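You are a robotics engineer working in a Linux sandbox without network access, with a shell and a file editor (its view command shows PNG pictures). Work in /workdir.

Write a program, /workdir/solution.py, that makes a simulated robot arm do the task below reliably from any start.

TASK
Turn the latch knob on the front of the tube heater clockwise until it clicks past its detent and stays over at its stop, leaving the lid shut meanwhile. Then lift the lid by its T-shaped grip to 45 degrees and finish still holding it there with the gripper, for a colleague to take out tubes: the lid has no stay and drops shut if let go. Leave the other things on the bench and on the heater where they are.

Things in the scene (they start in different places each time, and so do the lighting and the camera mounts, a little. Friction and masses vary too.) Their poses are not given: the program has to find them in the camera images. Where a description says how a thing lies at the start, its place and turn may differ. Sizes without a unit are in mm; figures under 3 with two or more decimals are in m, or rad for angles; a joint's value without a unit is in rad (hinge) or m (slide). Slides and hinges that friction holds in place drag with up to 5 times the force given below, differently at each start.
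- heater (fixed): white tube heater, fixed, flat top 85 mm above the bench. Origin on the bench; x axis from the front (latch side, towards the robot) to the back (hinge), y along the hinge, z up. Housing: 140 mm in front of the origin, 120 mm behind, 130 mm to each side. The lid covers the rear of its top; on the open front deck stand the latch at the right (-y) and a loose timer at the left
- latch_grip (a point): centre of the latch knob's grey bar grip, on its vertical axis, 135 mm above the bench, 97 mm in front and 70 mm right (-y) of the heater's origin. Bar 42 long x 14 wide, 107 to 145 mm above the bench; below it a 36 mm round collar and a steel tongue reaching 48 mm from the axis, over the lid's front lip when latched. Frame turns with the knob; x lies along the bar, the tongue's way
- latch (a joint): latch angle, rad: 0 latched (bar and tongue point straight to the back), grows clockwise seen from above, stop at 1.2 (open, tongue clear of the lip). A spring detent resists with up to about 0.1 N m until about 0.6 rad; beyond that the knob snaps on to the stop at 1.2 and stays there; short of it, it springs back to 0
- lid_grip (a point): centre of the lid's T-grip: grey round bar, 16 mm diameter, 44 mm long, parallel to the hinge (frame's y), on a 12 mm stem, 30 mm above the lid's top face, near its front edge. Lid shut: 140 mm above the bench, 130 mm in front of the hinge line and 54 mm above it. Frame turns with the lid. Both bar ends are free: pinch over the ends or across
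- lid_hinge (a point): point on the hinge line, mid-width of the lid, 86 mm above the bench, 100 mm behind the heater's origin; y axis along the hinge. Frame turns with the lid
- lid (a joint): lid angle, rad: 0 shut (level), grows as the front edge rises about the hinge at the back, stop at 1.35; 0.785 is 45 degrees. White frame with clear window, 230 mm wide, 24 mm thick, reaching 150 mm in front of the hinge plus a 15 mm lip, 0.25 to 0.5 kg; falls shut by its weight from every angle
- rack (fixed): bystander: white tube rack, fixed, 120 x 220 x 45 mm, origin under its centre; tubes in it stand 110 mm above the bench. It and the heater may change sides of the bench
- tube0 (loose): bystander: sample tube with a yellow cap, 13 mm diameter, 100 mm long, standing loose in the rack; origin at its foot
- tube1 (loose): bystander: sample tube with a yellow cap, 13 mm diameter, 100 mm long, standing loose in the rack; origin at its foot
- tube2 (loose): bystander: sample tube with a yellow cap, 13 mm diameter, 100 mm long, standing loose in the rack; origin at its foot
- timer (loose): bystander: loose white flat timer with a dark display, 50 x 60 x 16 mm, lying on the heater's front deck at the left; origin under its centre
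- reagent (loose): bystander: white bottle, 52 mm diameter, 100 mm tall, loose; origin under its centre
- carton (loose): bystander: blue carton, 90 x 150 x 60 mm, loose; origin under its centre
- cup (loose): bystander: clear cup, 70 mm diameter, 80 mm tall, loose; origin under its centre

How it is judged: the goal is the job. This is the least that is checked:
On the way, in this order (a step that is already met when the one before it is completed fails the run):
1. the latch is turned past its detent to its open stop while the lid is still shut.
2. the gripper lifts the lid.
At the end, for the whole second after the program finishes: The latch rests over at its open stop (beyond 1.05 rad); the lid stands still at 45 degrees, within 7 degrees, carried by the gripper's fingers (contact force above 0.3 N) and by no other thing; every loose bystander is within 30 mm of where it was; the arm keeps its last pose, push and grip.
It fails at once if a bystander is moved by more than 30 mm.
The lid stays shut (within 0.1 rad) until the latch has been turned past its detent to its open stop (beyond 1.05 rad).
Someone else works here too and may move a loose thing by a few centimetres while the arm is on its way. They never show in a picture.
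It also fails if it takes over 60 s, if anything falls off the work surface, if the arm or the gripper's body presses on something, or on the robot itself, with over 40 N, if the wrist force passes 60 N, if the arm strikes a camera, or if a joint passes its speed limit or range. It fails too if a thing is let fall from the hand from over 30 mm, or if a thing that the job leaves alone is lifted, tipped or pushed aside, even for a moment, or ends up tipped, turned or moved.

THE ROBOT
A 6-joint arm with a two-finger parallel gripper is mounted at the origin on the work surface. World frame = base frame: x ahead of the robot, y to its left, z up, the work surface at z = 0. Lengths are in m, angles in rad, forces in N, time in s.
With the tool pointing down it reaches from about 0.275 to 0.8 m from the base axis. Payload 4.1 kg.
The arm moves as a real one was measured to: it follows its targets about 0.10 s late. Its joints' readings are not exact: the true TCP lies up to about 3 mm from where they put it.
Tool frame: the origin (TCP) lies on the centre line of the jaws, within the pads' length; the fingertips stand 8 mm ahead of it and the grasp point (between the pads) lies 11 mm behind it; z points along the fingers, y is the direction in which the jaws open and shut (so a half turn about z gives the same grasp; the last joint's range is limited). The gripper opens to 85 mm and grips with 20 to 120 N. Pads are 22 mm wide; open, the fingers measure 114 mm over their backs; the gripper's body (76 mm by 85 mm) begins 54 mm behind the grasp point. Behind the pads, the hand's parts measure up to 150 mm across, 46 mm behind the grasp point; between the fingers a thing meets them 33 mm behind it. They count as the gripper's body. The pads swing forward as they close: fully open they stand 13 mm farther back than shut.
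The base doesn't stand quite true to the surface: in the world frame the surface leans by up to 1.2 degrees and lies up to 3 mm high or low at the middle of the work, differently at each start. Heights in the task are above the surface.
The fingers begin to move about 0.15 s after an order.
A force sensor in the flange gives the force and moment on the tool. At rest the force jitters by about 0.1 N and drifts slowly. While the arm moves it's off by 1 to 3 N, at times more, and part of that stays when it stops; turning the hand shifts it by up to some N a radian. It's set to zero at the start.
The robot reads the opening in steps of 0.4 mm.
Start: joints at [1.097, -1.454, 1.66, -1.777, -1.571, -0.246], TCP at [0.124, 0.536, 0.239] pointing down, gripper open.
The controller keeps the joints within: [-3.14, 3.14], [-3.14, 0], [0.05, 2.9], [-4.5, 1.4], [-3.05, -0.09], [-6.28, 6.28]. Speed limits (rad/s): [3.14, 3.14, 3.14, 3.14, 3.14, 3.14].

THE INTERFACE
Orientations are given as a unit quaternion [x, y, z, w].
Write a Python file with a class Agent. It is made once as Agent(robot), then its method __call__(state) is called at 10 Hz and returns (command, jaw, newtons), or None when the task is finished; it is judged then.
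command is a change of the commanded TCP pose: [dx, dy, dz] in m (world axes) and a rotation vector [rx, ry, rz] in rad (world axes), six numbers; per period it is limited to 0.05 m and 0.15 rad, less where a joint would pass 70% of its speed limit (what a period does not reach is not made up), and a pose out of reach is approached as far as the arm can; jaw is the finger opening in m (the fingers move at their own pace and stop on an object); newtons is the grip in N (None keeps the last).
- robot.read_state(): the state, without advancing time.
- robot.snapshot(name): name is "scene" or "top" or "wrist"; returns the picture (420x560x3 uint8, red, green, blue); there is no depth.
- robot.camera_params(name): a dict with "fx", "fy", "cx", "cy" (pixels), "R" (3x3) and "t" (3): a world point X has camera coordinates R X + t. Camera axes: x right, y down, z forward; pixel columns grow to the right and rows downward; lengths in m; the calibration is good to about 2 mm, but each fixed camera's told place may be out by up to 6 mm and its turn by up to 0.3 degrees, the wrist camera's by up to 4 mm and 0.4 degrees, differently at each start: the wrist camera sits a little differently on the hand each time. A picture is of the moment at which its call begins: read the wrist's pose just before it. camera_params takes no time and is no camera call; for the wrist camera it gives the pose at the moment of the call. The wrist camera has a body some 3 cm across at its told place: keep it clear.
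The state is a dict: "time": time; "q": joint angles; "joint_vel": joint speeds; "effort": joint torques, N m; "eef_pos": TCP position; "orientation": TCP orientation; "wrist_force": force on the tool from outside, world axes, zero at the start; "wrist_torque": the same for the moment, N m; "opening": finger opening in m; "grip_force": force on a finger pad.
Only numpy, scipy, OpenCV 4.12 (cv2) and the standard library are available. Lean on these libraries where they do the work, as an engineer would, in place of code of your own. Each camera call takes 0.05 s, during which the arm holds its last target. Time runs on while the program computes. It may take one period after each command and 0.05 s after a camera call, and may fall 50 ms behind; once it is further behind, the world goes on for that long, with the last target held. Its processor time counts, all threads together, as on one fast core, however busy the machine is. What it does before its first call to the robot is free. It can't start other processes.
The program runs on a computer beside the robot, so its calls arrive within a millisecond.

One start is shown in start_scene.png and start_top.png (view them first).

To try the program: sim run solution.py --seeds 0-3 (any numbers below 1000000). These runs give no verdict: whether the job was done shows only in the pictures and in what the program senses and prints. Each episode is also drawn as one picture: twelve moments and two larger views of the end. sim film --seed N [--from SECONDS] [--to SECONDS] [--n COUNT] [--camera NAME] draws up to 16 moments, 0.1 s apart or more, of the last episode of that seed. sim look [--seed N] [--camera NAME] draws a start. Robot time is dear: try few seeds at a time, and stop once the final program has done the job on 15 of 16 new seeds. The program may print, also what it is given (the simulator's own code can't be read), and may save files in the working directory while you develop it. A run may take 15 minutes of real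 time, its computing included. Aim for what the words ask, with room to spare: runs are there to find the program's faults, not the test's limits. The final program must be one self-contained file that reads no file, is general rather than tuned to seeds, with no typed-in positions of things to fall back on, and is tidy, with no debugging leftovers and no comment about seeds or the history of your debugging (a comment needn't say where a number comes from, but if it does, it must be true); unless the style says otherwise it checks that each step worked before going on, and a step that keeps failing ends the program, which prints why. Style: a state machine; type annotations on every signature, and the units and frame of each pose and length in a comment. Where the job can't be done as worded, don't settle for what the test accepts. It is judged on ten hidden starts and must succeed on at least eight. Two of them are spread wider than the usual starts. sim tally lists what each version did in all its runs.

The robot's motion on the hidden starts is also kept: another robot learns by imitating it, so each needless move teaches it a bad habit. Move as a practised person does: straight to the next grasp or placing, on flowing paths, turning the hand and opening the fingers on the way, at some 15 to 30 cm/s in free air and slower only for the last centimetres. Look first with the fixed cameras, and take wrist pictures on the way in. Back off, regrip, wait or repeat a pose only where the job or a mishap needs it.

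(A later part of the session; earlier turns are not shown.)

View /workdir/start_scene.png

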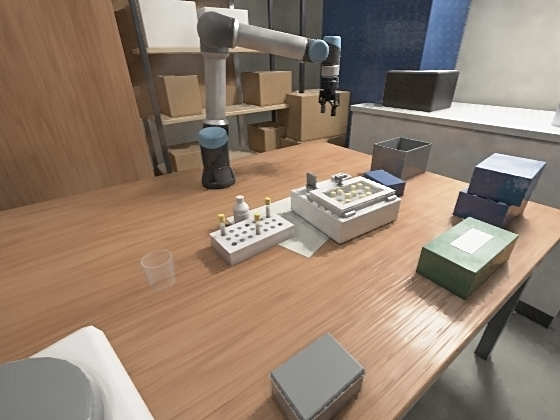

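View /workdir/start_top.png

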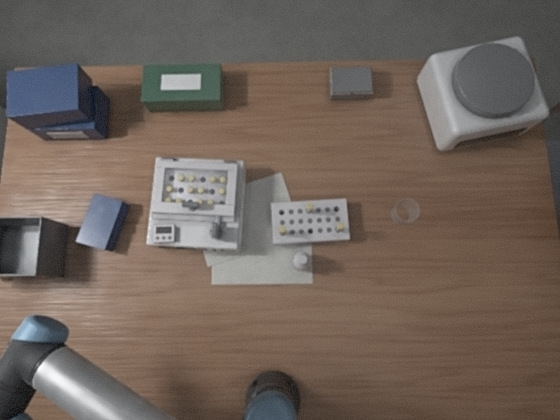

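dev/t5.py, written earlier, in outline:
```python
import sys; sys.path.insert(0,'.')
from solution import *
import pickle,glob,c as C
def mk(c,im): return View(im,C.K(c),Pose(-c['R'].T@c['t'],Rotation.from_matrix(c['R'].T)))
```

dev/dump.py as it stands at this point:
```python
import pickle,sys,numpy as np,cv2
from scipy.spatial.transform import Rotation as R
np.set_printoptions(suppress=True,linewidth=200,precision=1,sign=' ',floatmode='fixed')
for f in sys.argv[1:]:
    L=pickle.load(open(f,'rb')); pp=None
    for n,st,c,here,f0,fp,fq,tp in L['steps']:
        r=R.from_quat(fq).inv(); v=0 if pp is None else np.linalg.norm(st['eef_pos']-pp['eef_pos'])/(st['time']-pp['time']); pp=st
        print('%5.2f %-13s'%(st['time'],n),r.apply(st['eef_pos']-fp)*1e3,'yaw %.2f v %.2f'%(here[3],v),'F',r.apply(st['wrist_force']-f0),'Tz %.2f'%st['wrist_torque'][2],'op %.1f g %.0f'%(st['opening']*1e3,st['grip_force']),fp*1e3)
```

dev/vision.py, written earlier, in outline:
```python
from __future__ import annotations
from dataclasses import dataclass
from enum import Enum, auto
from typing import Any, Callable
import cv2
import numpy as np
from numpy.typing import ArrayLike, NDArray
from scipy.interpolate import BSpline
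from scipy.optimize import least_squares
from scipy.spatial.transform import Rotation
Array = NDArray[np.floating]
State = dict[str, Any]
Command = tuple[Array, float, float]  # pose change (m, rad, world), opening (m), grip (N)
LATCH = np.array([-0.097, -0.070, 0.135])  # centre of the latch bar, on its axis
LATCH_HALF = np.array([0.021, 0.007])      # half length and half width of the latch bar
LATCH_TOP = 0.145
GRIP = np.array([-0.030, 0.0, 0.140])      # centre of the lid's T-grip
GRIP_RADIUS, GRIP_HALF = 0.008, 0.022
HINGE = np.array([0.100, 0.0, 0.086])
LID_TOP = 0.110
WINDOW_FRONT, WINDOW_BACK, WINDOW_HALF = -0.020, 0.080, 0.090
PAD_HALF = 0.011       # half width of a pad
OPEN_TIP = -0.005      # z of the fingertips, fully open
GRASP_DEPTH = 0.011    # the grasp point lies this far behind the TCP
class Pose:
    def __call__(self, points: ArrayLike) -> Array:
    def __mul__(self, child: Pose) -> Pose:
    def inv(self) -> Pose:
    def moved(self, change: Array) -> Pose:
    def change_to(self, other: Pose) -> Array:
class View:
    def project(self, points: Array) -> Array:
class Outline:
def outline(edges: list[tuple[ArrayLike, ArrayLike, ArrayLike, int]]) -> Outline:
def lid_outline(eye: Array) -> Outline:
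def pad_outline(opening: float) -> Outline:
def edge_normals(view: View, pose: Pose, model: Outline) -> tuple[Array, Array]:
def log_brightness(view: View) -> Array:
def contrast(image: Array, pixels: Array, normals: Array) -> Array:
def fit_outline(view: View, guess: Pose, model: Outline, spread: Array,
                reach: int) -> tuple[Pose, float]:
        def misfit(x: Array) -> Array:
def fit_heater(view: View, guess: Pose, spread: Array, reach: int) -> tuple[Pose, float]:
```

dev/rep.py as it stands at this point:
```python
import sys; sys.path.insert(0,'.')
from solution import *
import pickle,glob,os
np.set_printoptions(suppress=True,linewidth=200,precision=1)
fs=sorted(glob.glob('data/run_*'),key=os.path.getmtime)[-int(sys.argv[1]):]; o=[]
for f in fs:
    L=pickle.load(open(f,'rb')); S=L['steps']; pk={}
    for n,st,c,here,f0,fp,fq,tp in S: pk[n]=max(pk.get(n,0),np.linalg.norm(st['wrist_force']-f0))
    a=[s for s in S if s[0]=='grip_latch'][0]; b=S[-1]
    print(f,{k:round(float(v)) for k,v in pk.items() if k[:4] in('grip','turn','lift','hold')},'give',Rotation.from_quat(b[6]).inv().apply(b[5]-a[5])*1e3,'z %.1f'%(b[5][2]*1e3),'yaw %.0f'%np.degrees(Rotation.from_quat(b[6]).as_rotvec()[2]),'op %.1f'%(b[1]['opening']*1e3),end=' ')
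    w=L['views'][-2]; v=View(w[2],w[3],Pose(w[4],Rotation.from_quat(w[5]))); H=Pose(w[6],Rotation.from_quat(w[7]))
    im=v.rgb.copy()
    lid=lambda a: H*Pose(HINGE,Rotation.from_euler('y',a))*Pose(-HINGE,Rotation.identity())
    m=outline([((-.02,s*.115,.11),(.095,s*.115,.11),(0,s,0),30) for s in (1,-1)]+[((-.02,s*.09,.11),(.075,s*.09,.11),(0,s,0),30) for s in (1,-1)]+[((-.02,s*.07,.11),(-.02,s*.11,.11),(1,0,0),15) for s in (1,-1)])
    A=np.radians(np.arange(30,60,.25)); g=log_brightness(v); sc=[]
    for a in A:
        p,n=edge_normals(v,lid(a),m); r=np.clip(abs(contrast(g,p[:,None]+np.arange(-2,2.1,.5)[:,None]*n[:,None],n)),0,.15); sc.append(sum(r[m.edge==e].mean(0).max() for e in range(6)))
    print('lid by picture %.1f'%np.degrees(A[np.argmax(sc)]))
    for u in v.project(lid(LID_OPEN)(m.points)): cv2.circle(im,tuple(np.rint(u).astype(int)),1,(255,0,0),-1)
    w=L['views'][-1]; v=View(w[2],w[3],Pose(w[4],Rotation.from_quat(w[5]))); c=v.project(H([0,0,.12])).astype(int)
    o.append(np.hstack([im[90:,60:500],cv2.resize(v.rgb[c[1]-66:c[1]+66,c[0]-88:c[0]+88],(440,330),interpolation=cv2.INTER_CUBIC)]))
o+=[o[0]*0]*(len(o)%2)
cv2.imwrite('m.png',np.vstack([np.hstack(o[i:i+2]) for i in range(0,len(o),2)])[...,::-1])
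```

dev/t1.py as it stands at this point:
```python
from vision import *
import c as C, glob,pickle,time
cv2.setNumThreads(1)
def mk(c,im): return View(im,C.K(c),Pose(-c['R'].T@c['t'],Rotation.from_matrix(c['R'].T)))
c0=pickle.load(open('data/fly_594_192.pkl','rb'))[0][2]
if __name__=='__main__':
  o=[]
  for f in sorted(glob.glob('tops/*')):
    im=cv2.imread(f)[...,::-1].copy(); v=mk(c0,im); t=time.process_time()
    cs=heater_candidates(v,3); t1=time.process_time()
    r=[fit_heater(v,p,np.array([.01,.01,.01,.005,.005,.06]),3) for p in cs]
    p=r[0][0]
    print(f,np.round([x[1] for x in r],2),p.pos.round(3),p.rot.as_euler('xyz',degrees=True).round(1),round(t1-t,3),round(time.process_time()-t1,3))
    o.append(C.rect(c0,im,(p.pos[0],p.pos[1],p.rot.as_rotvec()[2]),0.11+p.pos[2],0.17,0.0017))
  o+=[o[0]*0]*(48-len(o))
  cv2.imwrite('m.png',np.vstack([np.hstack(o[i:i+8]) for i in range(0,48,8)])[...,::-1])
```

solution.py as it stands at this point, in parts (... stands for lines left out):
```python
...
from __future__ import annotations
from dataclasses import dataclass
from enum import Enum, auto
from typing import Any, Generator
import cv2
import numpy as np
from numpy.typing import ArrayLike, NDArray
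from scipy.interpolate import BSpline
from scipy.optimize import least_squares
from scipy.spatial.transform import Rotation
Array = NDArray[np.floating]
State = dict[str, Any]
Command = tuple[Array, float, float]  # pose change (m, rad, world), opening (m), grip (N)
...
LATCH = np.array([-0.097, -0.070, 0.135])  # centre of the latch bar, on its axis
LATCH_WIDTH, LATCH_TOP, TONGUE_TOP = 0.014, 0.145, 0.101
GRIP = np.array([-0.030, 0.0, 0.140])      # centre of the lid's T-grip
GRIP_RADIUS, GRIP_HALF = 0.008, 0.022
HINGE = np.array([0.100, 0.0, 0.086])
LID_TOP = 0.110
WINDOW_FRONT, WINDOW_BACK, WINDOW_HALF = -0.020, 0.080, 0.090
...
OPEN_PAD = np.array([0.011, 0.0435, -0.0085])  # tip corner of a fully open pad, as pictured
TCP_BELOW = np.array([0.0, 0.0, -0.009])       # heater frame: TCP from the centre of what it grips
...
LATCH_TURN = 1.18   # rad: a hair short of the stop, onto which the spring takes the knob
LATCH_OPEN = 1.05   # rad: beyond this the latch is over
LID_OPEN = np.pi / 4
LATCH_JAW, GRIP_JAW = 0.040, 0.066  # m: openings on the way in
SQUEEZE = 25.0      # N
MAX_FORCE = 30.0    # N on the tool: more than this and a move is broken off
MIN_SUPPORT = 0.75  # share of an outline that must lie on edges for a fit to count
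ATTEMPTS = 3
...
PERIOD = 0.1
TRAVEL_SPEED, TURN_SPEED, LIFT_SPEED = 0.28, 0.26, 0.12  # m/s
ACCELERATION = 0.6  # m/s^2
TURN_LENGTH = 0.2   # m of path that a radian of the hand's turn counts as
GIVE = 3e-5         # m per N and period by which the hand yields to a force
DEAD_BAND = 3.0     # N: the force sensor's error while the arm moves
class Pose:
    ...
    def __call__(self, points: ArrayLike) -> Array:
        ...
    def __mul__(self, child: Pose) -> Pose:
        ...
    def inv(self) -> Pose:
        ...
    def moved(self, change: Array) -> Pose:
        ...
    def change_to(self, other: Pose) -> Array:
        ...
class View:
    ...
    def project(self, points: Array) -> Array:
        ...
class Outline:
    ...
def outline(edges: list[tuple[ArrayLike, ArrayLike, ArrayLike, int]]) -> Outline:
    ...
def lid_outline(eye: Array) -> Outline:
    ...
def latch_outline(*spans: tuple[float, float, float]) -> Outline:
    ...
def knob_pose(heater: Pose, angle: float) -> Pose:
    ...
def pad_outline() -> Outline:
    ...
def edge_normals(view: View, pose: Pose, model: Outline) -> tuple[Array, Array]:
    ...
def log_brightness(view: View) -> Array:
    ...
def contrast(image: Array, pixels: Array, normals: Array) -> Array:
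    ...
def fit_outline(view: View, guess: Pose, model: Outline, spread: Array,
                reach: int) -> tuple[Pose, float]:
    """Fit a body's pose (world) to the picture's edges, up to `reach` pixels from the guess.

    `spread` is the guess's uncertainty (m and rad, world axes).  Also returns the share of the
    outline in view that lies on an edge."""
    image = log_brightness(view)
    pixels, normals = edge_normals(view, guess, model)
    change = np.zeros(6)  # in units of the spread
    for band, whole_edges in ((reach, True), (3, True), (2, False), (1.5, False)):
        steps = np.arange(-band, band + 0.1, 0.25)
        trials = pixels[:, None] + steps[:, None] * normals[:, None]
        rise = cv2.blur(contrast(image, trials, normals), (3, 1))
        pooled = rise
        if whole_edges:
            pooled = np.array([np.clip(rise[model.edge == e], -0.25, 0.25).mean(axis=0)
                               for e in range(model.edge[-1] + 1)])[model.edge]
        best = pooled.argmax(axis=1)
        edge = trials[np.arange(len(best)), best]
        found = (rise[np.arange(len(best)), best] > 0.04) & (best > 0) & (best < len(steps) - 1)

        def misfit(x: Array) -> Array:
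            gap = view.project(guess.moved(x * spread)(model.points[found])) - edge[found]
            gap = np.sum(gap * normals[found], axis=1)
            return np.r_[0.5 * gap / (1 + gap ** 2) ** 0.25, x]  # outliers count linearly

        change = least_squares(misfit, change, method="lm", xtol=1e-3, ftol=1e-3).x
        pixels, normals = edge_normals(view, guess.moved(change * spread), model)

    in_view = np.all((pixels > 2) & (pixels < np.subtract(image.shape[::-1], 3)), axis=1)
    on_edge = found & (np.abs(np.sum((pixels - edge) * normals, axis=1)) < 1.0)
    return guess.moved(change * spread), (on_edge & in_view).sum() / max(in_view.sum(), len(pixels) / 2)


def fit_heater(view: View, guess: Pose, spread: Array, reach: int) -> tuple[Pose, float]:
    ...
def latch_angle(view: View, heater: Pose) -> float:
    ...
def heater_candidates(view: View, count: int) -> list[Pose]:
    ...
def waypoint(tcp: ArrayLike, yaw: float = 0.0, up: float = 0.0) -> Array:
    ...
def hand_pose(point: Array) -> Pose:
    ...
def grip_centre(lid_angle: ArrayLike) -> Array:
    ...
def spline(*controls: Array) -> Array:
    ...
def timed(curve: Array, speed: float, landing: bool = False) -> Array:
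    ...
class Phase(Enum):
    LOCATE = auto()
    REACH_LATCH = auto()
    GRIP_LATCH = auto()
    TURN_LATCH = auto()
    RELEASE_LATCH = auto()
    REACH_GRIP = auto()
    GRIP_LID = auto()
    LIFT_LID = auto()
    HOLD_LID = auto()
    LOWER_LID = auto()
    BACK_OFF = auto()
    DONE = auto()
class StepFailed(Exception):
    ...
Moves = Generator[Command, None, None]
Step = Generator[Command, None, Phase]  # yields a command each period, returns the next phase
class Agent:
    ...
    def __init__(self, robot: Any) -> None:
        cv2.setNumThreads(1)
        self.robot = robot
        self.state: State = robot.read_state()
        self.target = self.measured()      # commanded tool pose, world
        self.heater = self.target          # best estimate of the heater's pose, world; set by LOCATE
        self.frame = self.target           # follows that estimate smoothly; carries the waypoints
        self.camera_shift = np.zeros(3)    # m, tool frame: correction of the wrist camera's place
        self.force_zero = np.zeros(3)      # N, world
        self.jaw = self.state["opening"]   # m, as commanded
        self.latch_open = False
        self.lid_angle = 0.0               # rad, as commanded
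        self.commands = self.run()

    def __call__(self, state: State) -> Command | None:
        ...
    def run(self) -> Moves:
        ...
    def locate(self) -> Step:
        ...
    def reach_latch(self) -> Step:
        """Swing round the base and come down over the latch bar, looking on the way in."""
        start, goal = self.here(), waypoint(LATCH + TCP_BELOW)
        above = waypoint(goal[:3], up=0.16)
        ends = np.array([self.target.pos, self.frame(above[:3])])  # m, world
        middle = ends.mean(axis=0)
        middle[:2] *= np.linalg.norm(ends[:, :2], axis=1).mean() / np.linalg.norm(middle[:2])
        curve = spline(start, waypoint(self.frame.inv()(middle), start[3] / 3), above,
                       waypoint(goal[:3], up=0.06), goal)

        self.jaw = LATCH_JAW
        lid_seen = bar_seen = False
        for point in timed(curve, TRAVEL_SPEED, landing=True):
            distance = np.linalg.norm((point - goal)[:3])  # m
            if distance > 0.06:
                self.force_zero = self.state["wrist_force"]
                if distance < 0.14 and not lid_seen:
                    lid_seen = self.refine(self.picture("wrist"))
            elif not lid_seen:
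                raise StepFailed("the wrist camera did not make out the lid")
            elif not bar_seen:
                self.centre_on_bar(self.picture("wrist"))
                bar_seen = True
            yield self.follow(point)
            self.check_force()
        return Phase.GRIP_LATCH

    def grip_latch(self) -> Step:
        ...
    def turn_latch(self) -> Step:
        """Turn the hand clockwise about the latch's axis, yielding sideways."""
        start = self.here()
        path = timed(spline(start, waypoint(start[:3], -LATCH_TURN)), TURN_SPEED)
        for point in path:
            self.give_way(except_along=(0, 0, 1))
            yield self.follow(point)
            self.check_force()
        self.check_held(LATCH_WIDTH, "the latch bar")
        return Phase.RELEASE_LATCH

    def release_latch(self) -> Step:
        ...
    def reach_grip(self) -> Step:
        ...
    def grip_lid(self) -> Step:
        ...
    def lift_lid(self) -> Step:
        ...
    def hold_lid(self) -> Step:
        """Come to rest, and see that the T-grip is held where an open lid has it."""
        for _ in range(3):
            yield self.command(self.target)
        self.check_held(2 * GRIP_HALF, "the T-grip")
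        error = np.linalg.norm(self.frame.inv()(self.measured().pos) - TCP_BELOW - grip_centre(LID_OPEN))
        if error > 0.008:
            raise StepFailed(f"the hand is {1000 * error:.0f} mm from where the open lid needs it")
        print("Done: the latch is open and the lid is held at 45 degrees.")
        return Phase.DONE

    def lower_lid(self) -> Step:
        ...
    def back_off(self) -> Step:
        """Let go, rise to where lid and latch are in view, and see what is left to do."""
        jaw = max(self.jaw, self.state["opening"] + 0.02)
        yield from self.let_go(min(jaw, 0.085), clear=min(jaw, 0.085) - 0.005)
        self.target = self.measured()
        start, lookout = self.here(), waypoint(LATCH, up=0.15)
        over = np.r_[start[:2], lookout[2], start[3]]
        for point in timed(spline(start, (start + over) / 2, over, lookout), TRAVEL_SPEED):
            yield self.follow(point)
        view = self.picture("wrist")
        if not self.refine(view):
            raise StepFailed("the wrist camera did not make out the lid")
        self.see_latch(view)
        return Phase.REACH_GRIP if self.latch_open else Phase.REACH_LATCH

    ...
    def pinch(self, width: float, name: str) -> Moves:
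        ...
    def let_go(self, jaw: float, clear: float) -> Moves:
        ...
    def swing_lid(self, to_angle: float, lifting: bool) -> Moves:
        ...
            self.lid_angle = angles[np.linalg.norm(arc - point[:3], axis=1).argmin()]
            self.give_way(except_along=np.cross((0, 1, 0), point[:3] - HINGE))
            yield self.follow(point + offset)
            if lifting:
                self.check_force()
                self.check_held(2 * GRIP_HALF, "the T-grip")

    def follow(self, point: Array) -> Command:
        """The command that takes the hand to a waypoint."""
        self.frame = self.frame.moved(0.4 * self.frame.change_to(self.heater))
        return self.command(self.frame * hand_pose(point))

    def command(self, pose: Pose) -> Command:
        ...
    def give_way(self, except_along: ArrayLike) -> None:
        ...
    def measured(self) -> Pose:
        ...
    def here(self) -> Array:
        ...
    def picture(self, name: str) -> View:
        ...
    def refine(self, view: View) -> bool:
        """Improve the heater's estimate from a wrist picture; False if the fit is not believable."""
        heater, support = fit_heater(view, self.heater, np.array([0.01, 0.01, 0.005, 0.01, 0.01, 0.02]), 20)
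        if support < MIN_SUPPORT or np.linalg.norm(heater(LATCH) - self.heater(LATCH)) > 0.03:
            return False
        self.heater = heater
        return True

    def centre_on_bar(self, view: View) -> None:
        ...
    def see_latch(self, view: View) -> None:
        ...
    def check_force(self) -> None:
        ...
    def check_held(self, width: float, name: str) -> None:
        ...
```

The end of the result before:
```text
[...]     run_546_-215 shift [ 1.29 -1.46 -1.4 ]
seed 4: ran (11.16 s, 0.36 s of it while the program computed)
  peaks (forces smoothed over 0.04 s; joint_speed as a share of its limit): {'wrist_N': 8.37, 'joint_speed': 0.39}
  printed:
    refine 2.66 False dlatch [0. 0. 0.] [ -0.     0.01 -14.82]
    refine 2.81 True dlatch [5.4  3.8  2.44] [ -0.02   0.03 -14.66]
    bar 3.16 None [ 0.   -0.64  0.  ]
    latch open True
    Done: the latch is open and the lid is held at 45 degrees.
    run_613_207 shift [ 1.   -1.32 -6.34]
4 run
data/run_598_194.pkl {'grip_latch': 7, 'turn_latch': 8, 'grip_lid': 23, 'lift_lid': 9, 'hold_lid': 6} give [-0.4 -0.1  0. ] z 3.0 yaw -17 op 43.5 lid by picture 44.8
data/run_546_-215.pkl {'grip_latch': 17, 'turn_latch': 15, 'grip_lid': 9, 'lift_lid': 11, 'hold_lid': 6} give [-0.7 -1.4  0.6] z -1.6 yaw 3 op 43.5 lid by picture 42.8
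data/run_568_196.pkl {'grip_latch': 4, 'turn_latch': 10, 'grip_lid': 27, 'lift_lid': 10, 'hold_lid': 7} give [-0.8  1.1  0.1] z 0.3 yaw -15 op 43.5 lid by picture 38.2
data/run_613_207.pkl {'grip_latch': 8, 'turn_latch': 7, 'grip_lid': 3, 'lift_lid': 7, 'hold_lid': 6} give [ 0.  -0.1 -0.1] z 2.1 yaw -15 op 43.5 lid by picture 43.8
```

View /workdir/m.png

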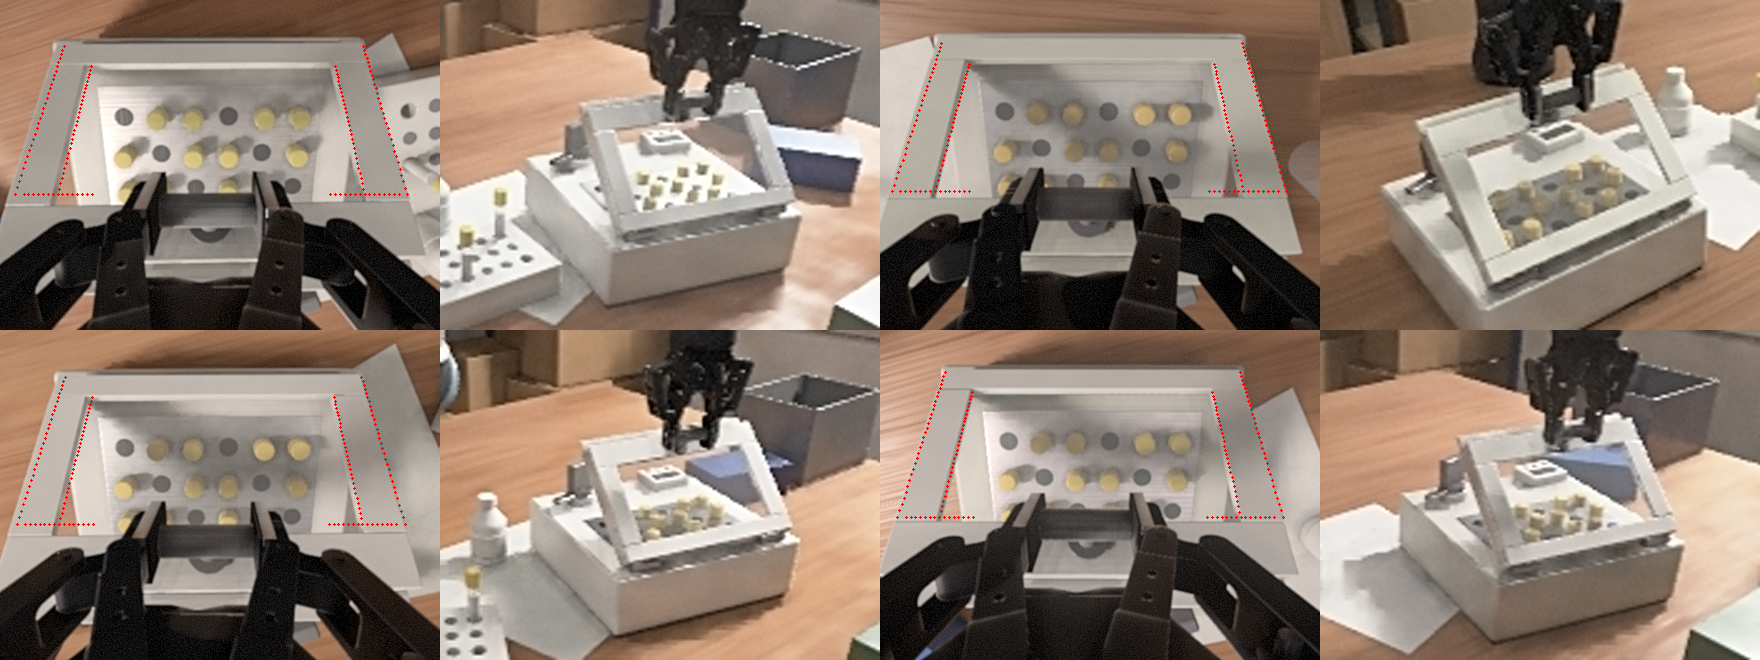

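```bash
cd /workdir; cat > dev/t7.py <<'E'
from t5 import *
import os
o=[]
for f in sorted(glob.glob('data/run_*'),key=os.path.getmtime)[-int(sys.argv[1]):]:
    L=pickle.load(open(f,'rb')); V=[v for v in L['views'] if v[0]=='wrist'][1:]
    H0=V[0][6]
    for w in V:
        if not np.allclose(w[6],H0): break
        v=View(w[2],w[3],Pose(w[4],Rotation.from_quat(w[5]))); H=Pose(w[6],Rotation.from_quat(w[7]))
        p,q=fit_heater(v,H,np.array([0.01, 0.01, 0.005, 0.01, 0.01, 0.02]),20); im=cv2.resize(v.rgb,None,fx=2,fy=2,interpolation=cv2.INTER_CUBIC)
        m=lid_outline(p.inv()(v.camera.pos)); print(f,w[1],q,p(LATCH)*1e3)
        for P,c in((H,(0,0,255)),(p,(255,0,0))):
            for u in v.project(P(m.points)): cv2.circle(im,tuple(np.rint(u*2+.5).astype(int)),2,c,-1)
        o.append(im[:480])
o+=[o[0]*0]*(len(o)%2)
cv2.imwrite('m.png',np.vstack([np.hstack(o[i:i+2]) for i in range(0,len(o),2)])[...,::-1])
E
python3 dev/t7.py 4; python3 dev/dump.py data/run_568_196.pkl | tail -26
```

View /workdir/m.png

```text
data/run_598_194.pkl 2.675 0.8846153846153846 [479.51 156.02 137.98]
data/run_546_-215.pkl 3.8583 0.7115384615384616 [ 453.49 -284.44  131.07]
data/run_546_-215.pkl 4.0083 0.826530612244898 [ 453.66 -284.    132.36]
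data/run_568_196.pkl 2.5583 0.8035714285714286 [450.8  149.88 135.06]
data/run_613_207.pkl 2.6583 0.6923076923076923 [506.72 167.94 136.07]
data/run_613_207.pkl 2.8083 0.7777777777777778 [506.53 168.35 137.33]
 7.11 reach_grip    [-39.8 -10.4 177.5] yaw -0.05 v 0.12 F [ 1.6  0.1  0.4] Tz -0.03 op 65.8 g 0 [ 561.8  191.9    0.3]
 7.21 reach_grip    [-34.6  -4.9 171.9] yaw -0.02 v 0.09 F [ 1.5 -0.3  0.2] Tz -0.03 op 65.8 g 0 [ 561.8  191.9    0.3]
 7.31 reach_grip    [-31.7  -1.9 163.9] yaw -0.01 v 0.09 F [ 1.5 -0.6 -0.0] Tz -0.02 op 65.8 g 0 [ 561.8  191.9    0.3]
 7.41 reach_grip    [-30.5  -0.6 154.8] yaw -0.00 v 0.09 F [ 1.3 -1.4 -0.2] Tz -0.02 op 65.8 g 0 [ 561.8  191.9    0.3]
 7.51 reach_grip    [-30.1  -0.1 146.6] yaw -0.00 v 0.08 F [ 1.9 -0.9 -1.5] Tz -0.03 op 65.8 g 0 [ 561.8  191.9    0.3]
 7.61 reach_grip    [-30.0  -0.0 139.8] yaw -0.00 v 0.07 F [ 2.0 -0.8  0.2] Tz -0.02 op 65.8 g 0 [ 561.8  191.9    0.3]
 7.71 grip_lid      [-30.0  -0.0 134.5] yaw 0.00 v 0.05 F [ 0.0  0.0  0.0] Tz -0.02 op 65.8 g 0 [ 561.8  191.9    0.3]
 7.81 grip_lid      [-30.1  -0.0 131.5] yaw 0.00 v 0.03 F [ 0.0  0.0  0.0] Tz -0.03 op 65.8 g 0 [ 561.8  191.9    0.3]
 7.91 grip_lid      [-30.0  -0.0 131.0] yaw 0.00 v 0.01 F [ 0.0  0.0  0.0] Tz -0.04 op 60.3 g 0 [ 561.8  191.9    0.3]
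 8.01 grip_lid      [-29.9  -0.3 131.1] yaw 0.00 v 0.00 F [-1.8 24.0 12.1] Tz 0.05 op 45.4 g 12 [ 561.9  192.5    0.3]
 8.11 grip_lid      [-30.0   0.6 131.6] yaw 0.00 v 0.01 F [  0.2  12.9   4.0] Tz -0.09 op 43.5 g 32 [ 562.0  192.8    0.3]
 8.21 lift_lid      [-29.9   0.6 131.6] yaw 0.00 v 0.00 F [-1.1  8.1  5.1] Tz -0.07 op 43.5 g 32 [ 562.0  193.0    0.3]
 8.31 lift_lid      [-29.8   0.4 132.1] yaw 0.00 v 0.00 F [ 0.6  8.1 -4.7] Tz -0.05 op 43.5 g 31 [ 562.1  193.1    0.3]
 8.41 lift_lid      [-28.1   0.3 136.0] yaw 0.00 v 0.04 F [ 0.6  5.8 -6.0] Tz 0.05 op 43.5 g 31 [ 562.2  193.2    0.2]
 8.51 lift_lid      [-24.0   0.3 144.0] yaw 0.00 v 0.09 F [-4.9  3.1 -4.4] Tz 0.06 op 43.5 g 31 [ 562.1  193.2    0.2]
 8.61 lift_lid      [-18.1   0.3 153.8] yaw 0.00 v 0.11 F [-6.2  1.2 -2.4] Tz 0.07 op 43.5 g 31 [ 562.1  193.2    0.2]
 8.71 lift_lid      [-11.3   0.3 163.4] yaw 0.00 v 0.12 F [-6.8  0.8 -2.6] Tz 0.07 op 43.5 g 31 [ 562.1  193.2    0.2]
 8.81 lift_lid      [ -3.5   0.3 172.4] yaw 0.00 v 0.12 F [-6.6  0.0  0.4] Tz 0.08 op 43.5 g 32 [ 562.1  193.2    0.3]
 8.91 lift_lid      [   4.9    0.3  180.7] yaw 0.00 v 0.12 F [-7.3  0.6  0.1] Tz 0.07 op 43.5 g 32 [ 562.1  193.2    0.3]
 9.01 lift_lid      [  14.1    0.4  188.3] yaw 0.00 v 0.12 F [-7.3  1.4  0.2] Tz 0.07 op 43.5 g 32 [ 562.1  193.2    0.3]
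 9.11 lift_lid      [  23.8    0.4  195.2] yaw 0.00 v 0.12 F [-6.4  1.7  0.3] Tz 0.06 op 43.5 g 32 [ 562.1  193.3    0.3]
 9.21 lift_lid      [  33.6    0.5  201.0] yaw 0.00 v 0.11 F [-4.7  3.0 -0.5] Tz 0.06 op 43.5 g 32 [ 562.1  193.3    0.3]
 9.31 hold_lid      [  41.4    0.5  205.1] yaw 0.00 v 0.09 F [-4.4  4.2  0.8] Tz 0.06 op 43.5 g 32 [ 562.1  193.3    0.3]
 9.41 hold_lid      [  45.0    0.6  206.7] yaw 0.00 v 0.04 F [-5.3  4.2  1.5] Tz 0.06 op 43.5 g 32 [ 562.1  193.3    0.3]
 9.51 hold_lid      [  45.6    0.6  207.0] yaw 0.00 v 0.01 F [-5.0  3.4  1.4] Tz 0.05 op 43.5 g 32 [ 562.1  193.3    0.3]
 9.61 end           [  45.6    0.6  206.9] yaw 0.00 v 0.00 F [-5.3  3.8  1.1] Tz 0.04 op 43.5 g 32 [ 562.1  193.3    0.3]
```

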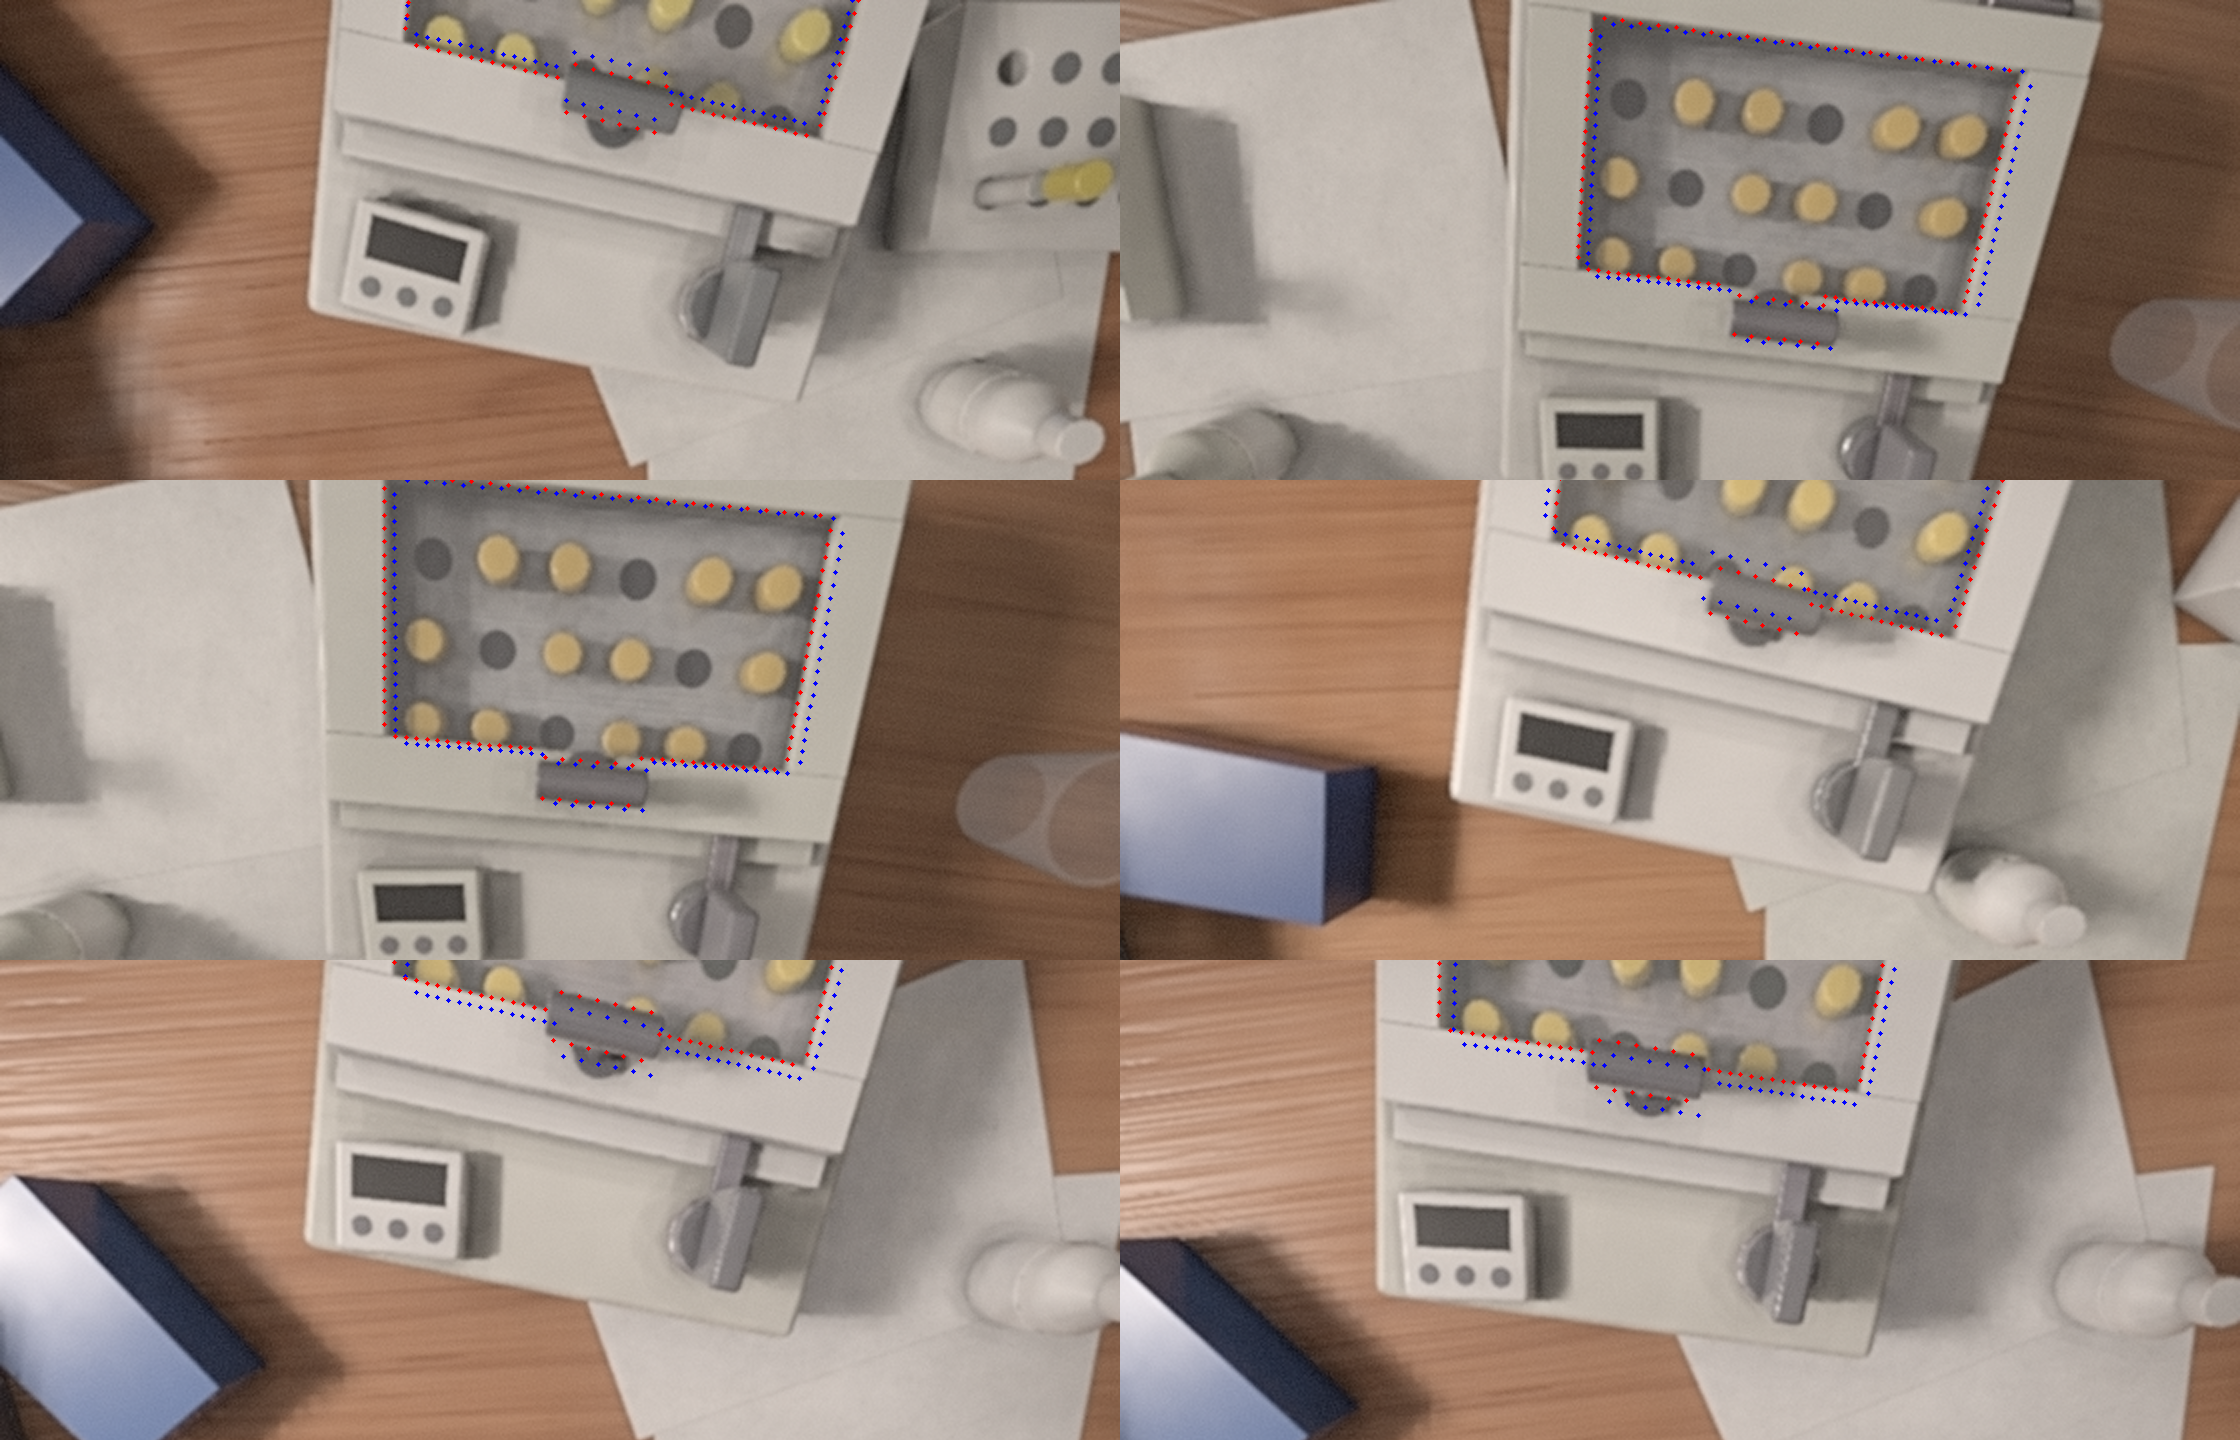

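```bash
cd /workdir; python3 - <<'E'
s=open('solution.py').read()
def rep(a,b):
    global s
    assert s.count(a)==1,(a,s.count(a)); s=s.replace(a,b)
rep("above = waypoint(goal[:3], up=0.16)","above = waypoint(goal[:3] + (0.015, 0, 0), up=0.18)")
rep("distance < 0.14 and","distance < 0.125 and")
rep("(2, False), (1.5, False)","(2, False), (2, False)")
rep("axis=1)) < 1.0)","axis=1)) < 1.5)")
rep("0.01, 0.01, 0.02]), 20)","0.01, 0.01, 0.02]), 24)")
open('solution.py','w').write(s)
s=open('dev/rep.py').read()
a=s.index("    A=np.radians"); b=s.index("    w=L['views'][-1]")
s=s[:a]+'''    g=log_brightness(v); N=[]; Q=[]
    for yy in (.115,-.115):
        m=outline([((-.035,yy,.11),(.095,yy,.11),(0,np.sign(yy),0),80)]); p,n=edge_normals(v,lid(LID_OPEN)(0*HINGE) is None or lid(LID_OPEN),m)
        u=np.linalg.norm(p-p[0],axis=1);u/=u[-1]; G=np.mgrid[-12:12:.25,-8:8:.25].reshape(2,-1)
        off=(1-u)[:,None]*G[0]+u[:,None]*G[1]; r=np.clip(abs(contrast(g,p[:,None]+off[...,None]*n[:,None],n)),0,.4).mean(0); k=r.argmax()
        e=p+off[:,k,None]*n; Q.append(r[k])
        for x in e[::3]: cv2.circle(im,tuple(np.rint(x).astype(int)),1,(255,0,0),-1)
        rays=np.c_[e[[0,-1]],[1,1]]@np.linalg.inv(v.matrix).T; N.append(np.cross(*rays))
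    d=H.rot.inv().apply(v.camera.rot.apply(np.cross(*N)))
    print('lid by picture %.1f'%np.degrees(np.arctan(-d[2]/d[0])),'edge %.2f'%min(Q))
'''+s[b:]
s=s.replace("lid(LID_OPEN)(0*HINGE) is None or ","")
open('dev/rep.py','w').write(s)
E
python3 dev/rep.py 5; python3 dev/t7.py 4; sed -i 's/from vision import \*/import sys; sys.path.insert(0,".")\nfrom solution import */' dev/t1.py; cp m.png m2.png; python3 dev/t1.py | awk '{print $2,$3,$4}' | tr '\n' ' '; python3 dev/rep.py 5 >/dev/null
```

View /workdir/m.png

```text
data/run_561_-202.pkl {'grip_latch': 9, 'turn_latch': 8, 'grip_lid': 5, 'lift_lid': 8, 'hold_lid': 6} give [ 0.1 -0.4 -0.2] z 1.9 yaw 15 op 43.2 lid by picture 44.9 edge 0.08
data/run_598_194.pkl {'grip_latch': 7, 'turn_latch': 8, 'grip_lid': 23, 'lift_lid': 9, 'hold_lid': 6} give [-0.4 -0.1  0. ] z 3.0 yaw -17 op 43.5 lid by picture 44.6 edge 0.09
data/run_546_-215.pkl {'grip_latch': 17, 'turn_latch': 15, 'grip_lid': 9, 'lift_lid': 11, 'hold_lid': 6} give [-0.7 -1.4  0.6] z -1.6 yaw 3 op 43.5 lid by picture 43.1 edge 0.09
data/run_568_196.pkl {'grip_latch': 4, 'turn_latch': 10, 'grip_lid': 27, 'lift_lid': 10, 'hold_lid': 7} give [-0.8  1.1  0.1] z 0.3 yaw -15 op 43.5 lid by picture 44.1 edge 0.07
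data/run_613_207.pkl {'grip_latch': 8, 'turn_latch': 7, 'grip_lid': 3, 'lift_lid': 7, 'hold_lid': 6} give [ 0.  -0.1 -0.1] z 2.1 yaw -15 op 43.5 lid by picture 43.7 edge 0.05
data/run_598_194.pkl 2.675 0.8846153846153846 [479.51 156.02 137.98]
data/run_546_-215.pkl 3.8583 0.9519230769230769 [ 453.37 -284.3   131.13]
data/run_546_-215.pkl 4.0083 0.9183673469387755 [ 453.65 -284.04  132.31]
data/run_568_196.pkl 2.5583 0.8392857142857143 [450.83 149.87 135.09]
data/run_613_207.pkl 2.6583 0.6923076923076923 [506.68 167.98 136.08]
data/run_613_207.pkl 2.8083 0.7962962962962963 [506.5  168.39 137.33]
[0.95 0.53 0.48] [0.91 0.39 0.45] [0.9 0.48 0.49] [0.93 0.59 0.58] [0.89 0.48 0.49] [0.89 0.63 0.39] [0.96 0.52 0.58] [0.95 0.39 0.42] [0.92 0.51 0.29] [0.92 0.67 0.32] [0.92 0.36 0.5 [0.9 0.72 0.31] [0.95 0.35 0.37] [0.95 0.32 0.36] [0.91 0.48 0.66] [0.91 0.35 0.54] [0.91 0.5 0.47] [0.87 0.31 0.4 [0.96 0.41 0.25] [0.94 0.48 0.4 [0.92 0.44 0.38] [0.9 0.4 0.39] [0.92 0.36 0.36] [0.95 0.66 0.43] [0.95 0.65 0.5 [0.9 0.52 0.57] [0.95 0.52 0.42] [0.91 0.48 0.54] [0.96 0.41 0.21] [0.93 0.45 0.62] [0.92 0.53 0.35] [0.91 0.4 0.5 [0.93 0.46 0.39] [0.9 0.39 0.43] [0.96 0.68 0.34] [0.92 0.72 0.4 [0.96 0.45 0.5 [0.9 0.46 0.49] [0.94 0.44 0.52] [0.93 0.37 0.38] [0.91 0.35 0.35] [0.9 0.45 0.4 [0.95 0.75 0.48] [0.94 0.43 0.62] [0.96 0.33 0.47] [0.93 0.37 0.32]
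```

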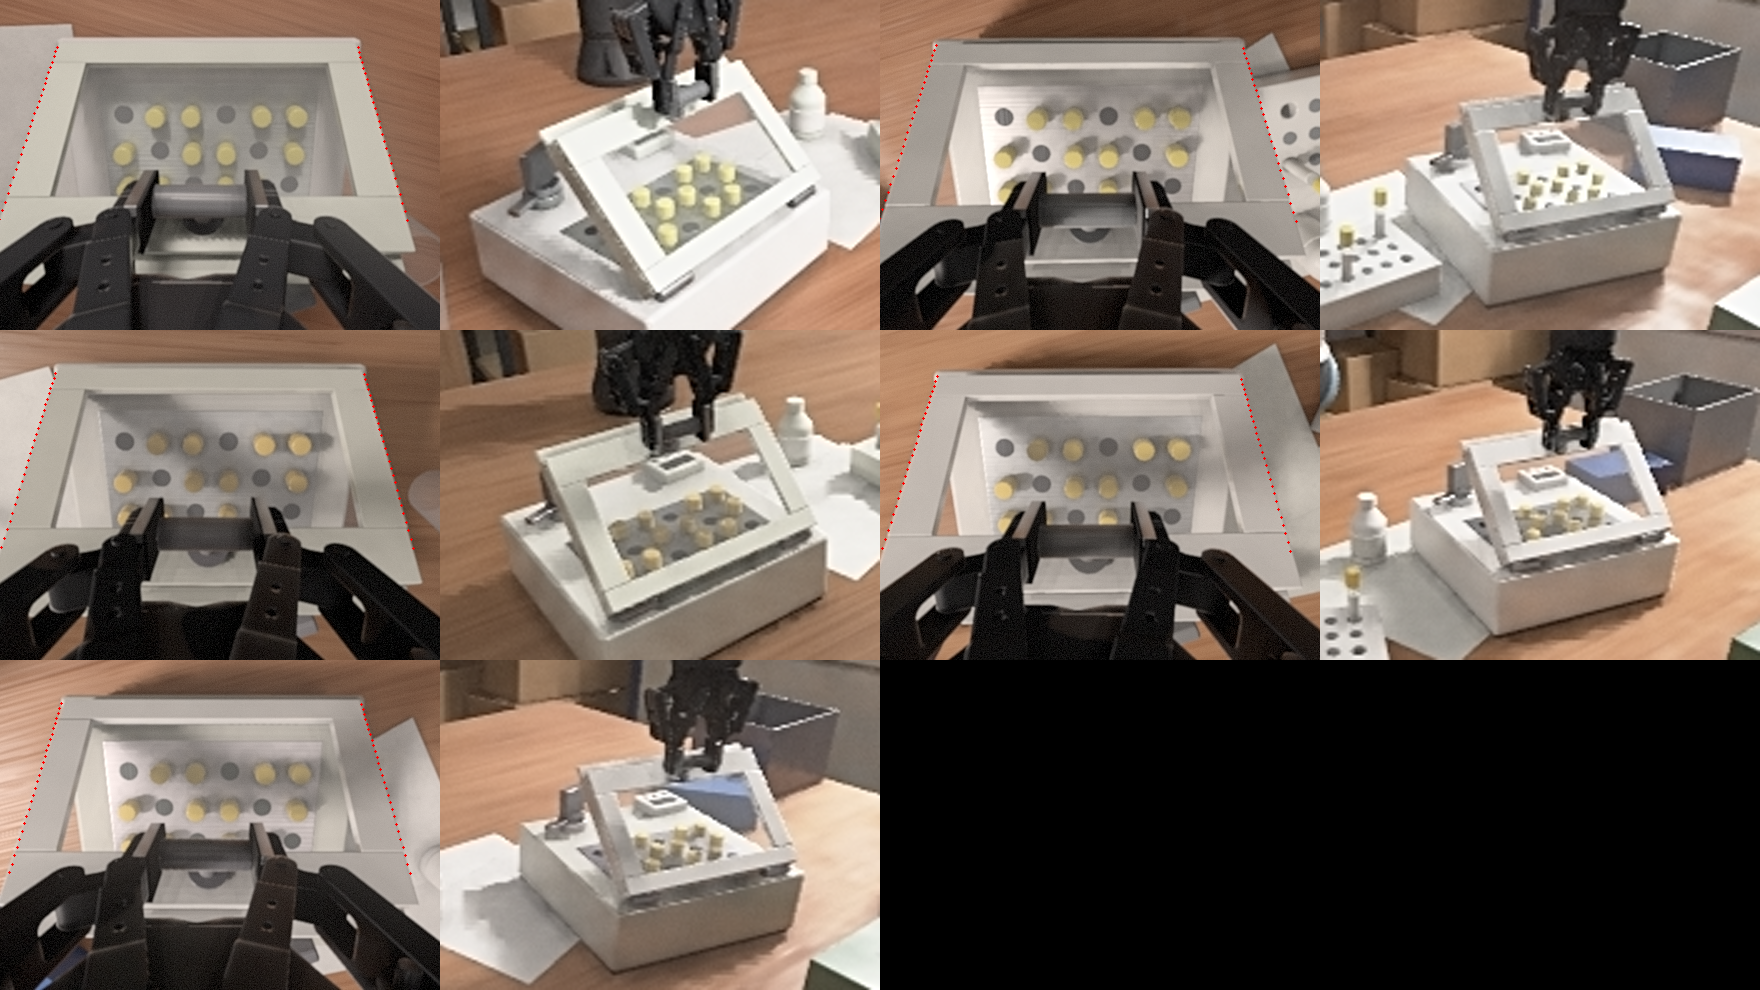

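```bash
cd /workdir; python3 - <<'E'
s=open('solution.py').read()
def rep(a,b):
    global s
    assert s.count(a)==1,(a,s.count(a)); s=s.replace(a,b)
rep('''        self.target = self.measured()
        start, lookout''','''        start, lookout''')
rep('''            yield self.follow(point)
        view = self.picture("wrist")
''','''            yield self.follow(point)
        yield from self.settle()
        self.target = self.measured()  # at rest in free air the two agree, even if a command was cut short
        view = self.picture("wrist")
''')
rep('''        for _ in range(3):
            yield self.command(self.target)
''','''        yield from self.settle()
''')
rep('''    def follow(self''','''    def settle(self) -> Moves:
        """Let the arm catch up with its target."""
        for _ in range(3):
            yield self.command(self.target)

    def follow(self''')
open('solution.py','w').write(s)
E
cat > dev/fault.py <<'E'

Logged=Agent
class Agent(Logged):
    n=0; m=0
    def turn_latch(s):
        global LATCH_TURN
        s.n+=1; LATCH_TURN=0.35 if s.n==1 else 1.18
        r=yield from super().turn_latch(); LATCH_TURN=1.18
        return r
    def lift_lid(s):
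        s.m+=1
        if s.m==1:
            yield from s.swing_lid(0.4,True); raise StepFailed('injected')
        return (yield from super().lift_lid())
    def hold_lid(s):
        r=yield from super().hold_lid(); a=s.picture('wrist')
        for i in range(100): yield s.command(s.target)
        b=s.picture('wrist'); g=[cv2.cvtColor(x.rgb,7).astype(np.float32) for x in (a,b)]
        for nm,sl in (('bar',np.s_[270:350,235:300]),('left',np.s_[260:300,60:160]),('right',np.s_[260:300,400:490])):
            print('creep px',nm,cv2.findTransformECC(g[0][sl].copy(),g[1][sl].copy(),np.eye(2,3,dtype=np.float32),cv2.MOTION_TRANSLATION)[1][:,2])
        return r
E
cat solution.py dev/logger.py dev/fault.py > dev/runf.py; sim run dev/runf.py --seeds 5-6; python3 dev/rep.py 2
```

```text
seed 5: ran (32.57 s, 0.37 s of it while the program computed)
  peaks (forces smoothed over 0.04 s; joint_speed as a share of its limit): {'wrist_N': 23.4, 'joint_speed': 0.38}
  printed:
    refine 3.97 True dlatch [ 5.58 -0.69 -4.8 ] [ 0.06  0.07 -8.02]
    bar 4.32 None [ 0.  -2.2  0. ]
    latch open False
    REACH_GRIP failed: the latch did not stay over
    refine 8.52 True dlatch [0.87 1.85 2.34] [ 0.63  0.35 -8.06]
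    latch open False
    refine 8.97 True dlatch [ 0.79 -0.46  1.12] [ 0.73  0.2  -7.99]
    bar 9.32 None [ 0.   -1.36  0.  ]
    latch open True
    LIFT_LID failed: injected
    refine 17.72 True dlatch [ 1.1   0.15 -0.56] [ 0.83  0.18 -7.98]
    latch open True
    Done: the latch is open and the lid is held at 45 degrees.
    creep px bar [ 0.03 -0.01]
    creep px left [ 0.01 -0.01]
    creep px right [0.01 0.01]
    run_541_-215 shift [-1.49 -2.18 -4.65]
seed 6: ran (31.38 s, 0.38 s of it while the program computed)
  peaks (forces smoothed over 0.04 s; joint_speed as a share of its limit): {'wrist_N': 8.53, 'joint_speed': 0.39}
  printed:
    refine 2.78 True dlatch [3.07 4.4  3.41] [ 0.01 -0.03 -4.7 ]
    bar 3.13 None [ 0.   -1.13  0.  ]
    latch open False
    REACH_GRIP failed: the latch did not stay over
    refine 7.33 True dlatch [0.09 1.31 0.56] [ 0.49  0.33 -4.71]
    latch open False
    refine 7.78 True dlatch [ 0.15 -0.31 -0.06] [ 0.87  0.54 -4.69]
    bar 8.13 None [ 0.   -0.79  0.  ]
    latch open True
    LIFT_LID failed: injected
    refine 16.53 True dlatch [ 0.49 -0.35 -0.05] [ 1.13  0.73 -4.55]
    latch open True
    Done: the latch is open and the lid is held at 45 degrees.
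    creep px bar [-0.02  0.  ]
    creep px left [ 0.01 -0.01]
    creep px right [-0.01 -0.01]
    run_582_196 shift [ 1.45 -2.17 -0.32]
seed 5 drawn, picture: /workdir/pics/film_16_5.png
seed 6 drawn, picture: /workdir/pics/film_16_6.png
2 run
data/run_541_-215.pkl {'grip_latch': 3, 'turn_latch': 9, 'grip_lid': 34, 'lift_lid': 13, 'hold_lid': 7} give [1.3 3.3 3.8] z -1.1 yaw -8 op 43.5 lid by picture 44.0 edge 0.11
data/run_582_196.pkl {'grip_latch': 5, 'turn_latch': 5, 'grip_lid': 4, 'lift_lid': 9, 'hold_lid': 8} give [-1.3  3.8  0.5] z 4.0 yaw -5 op 43.5 lid by picture 44.2 edge 0.10
```

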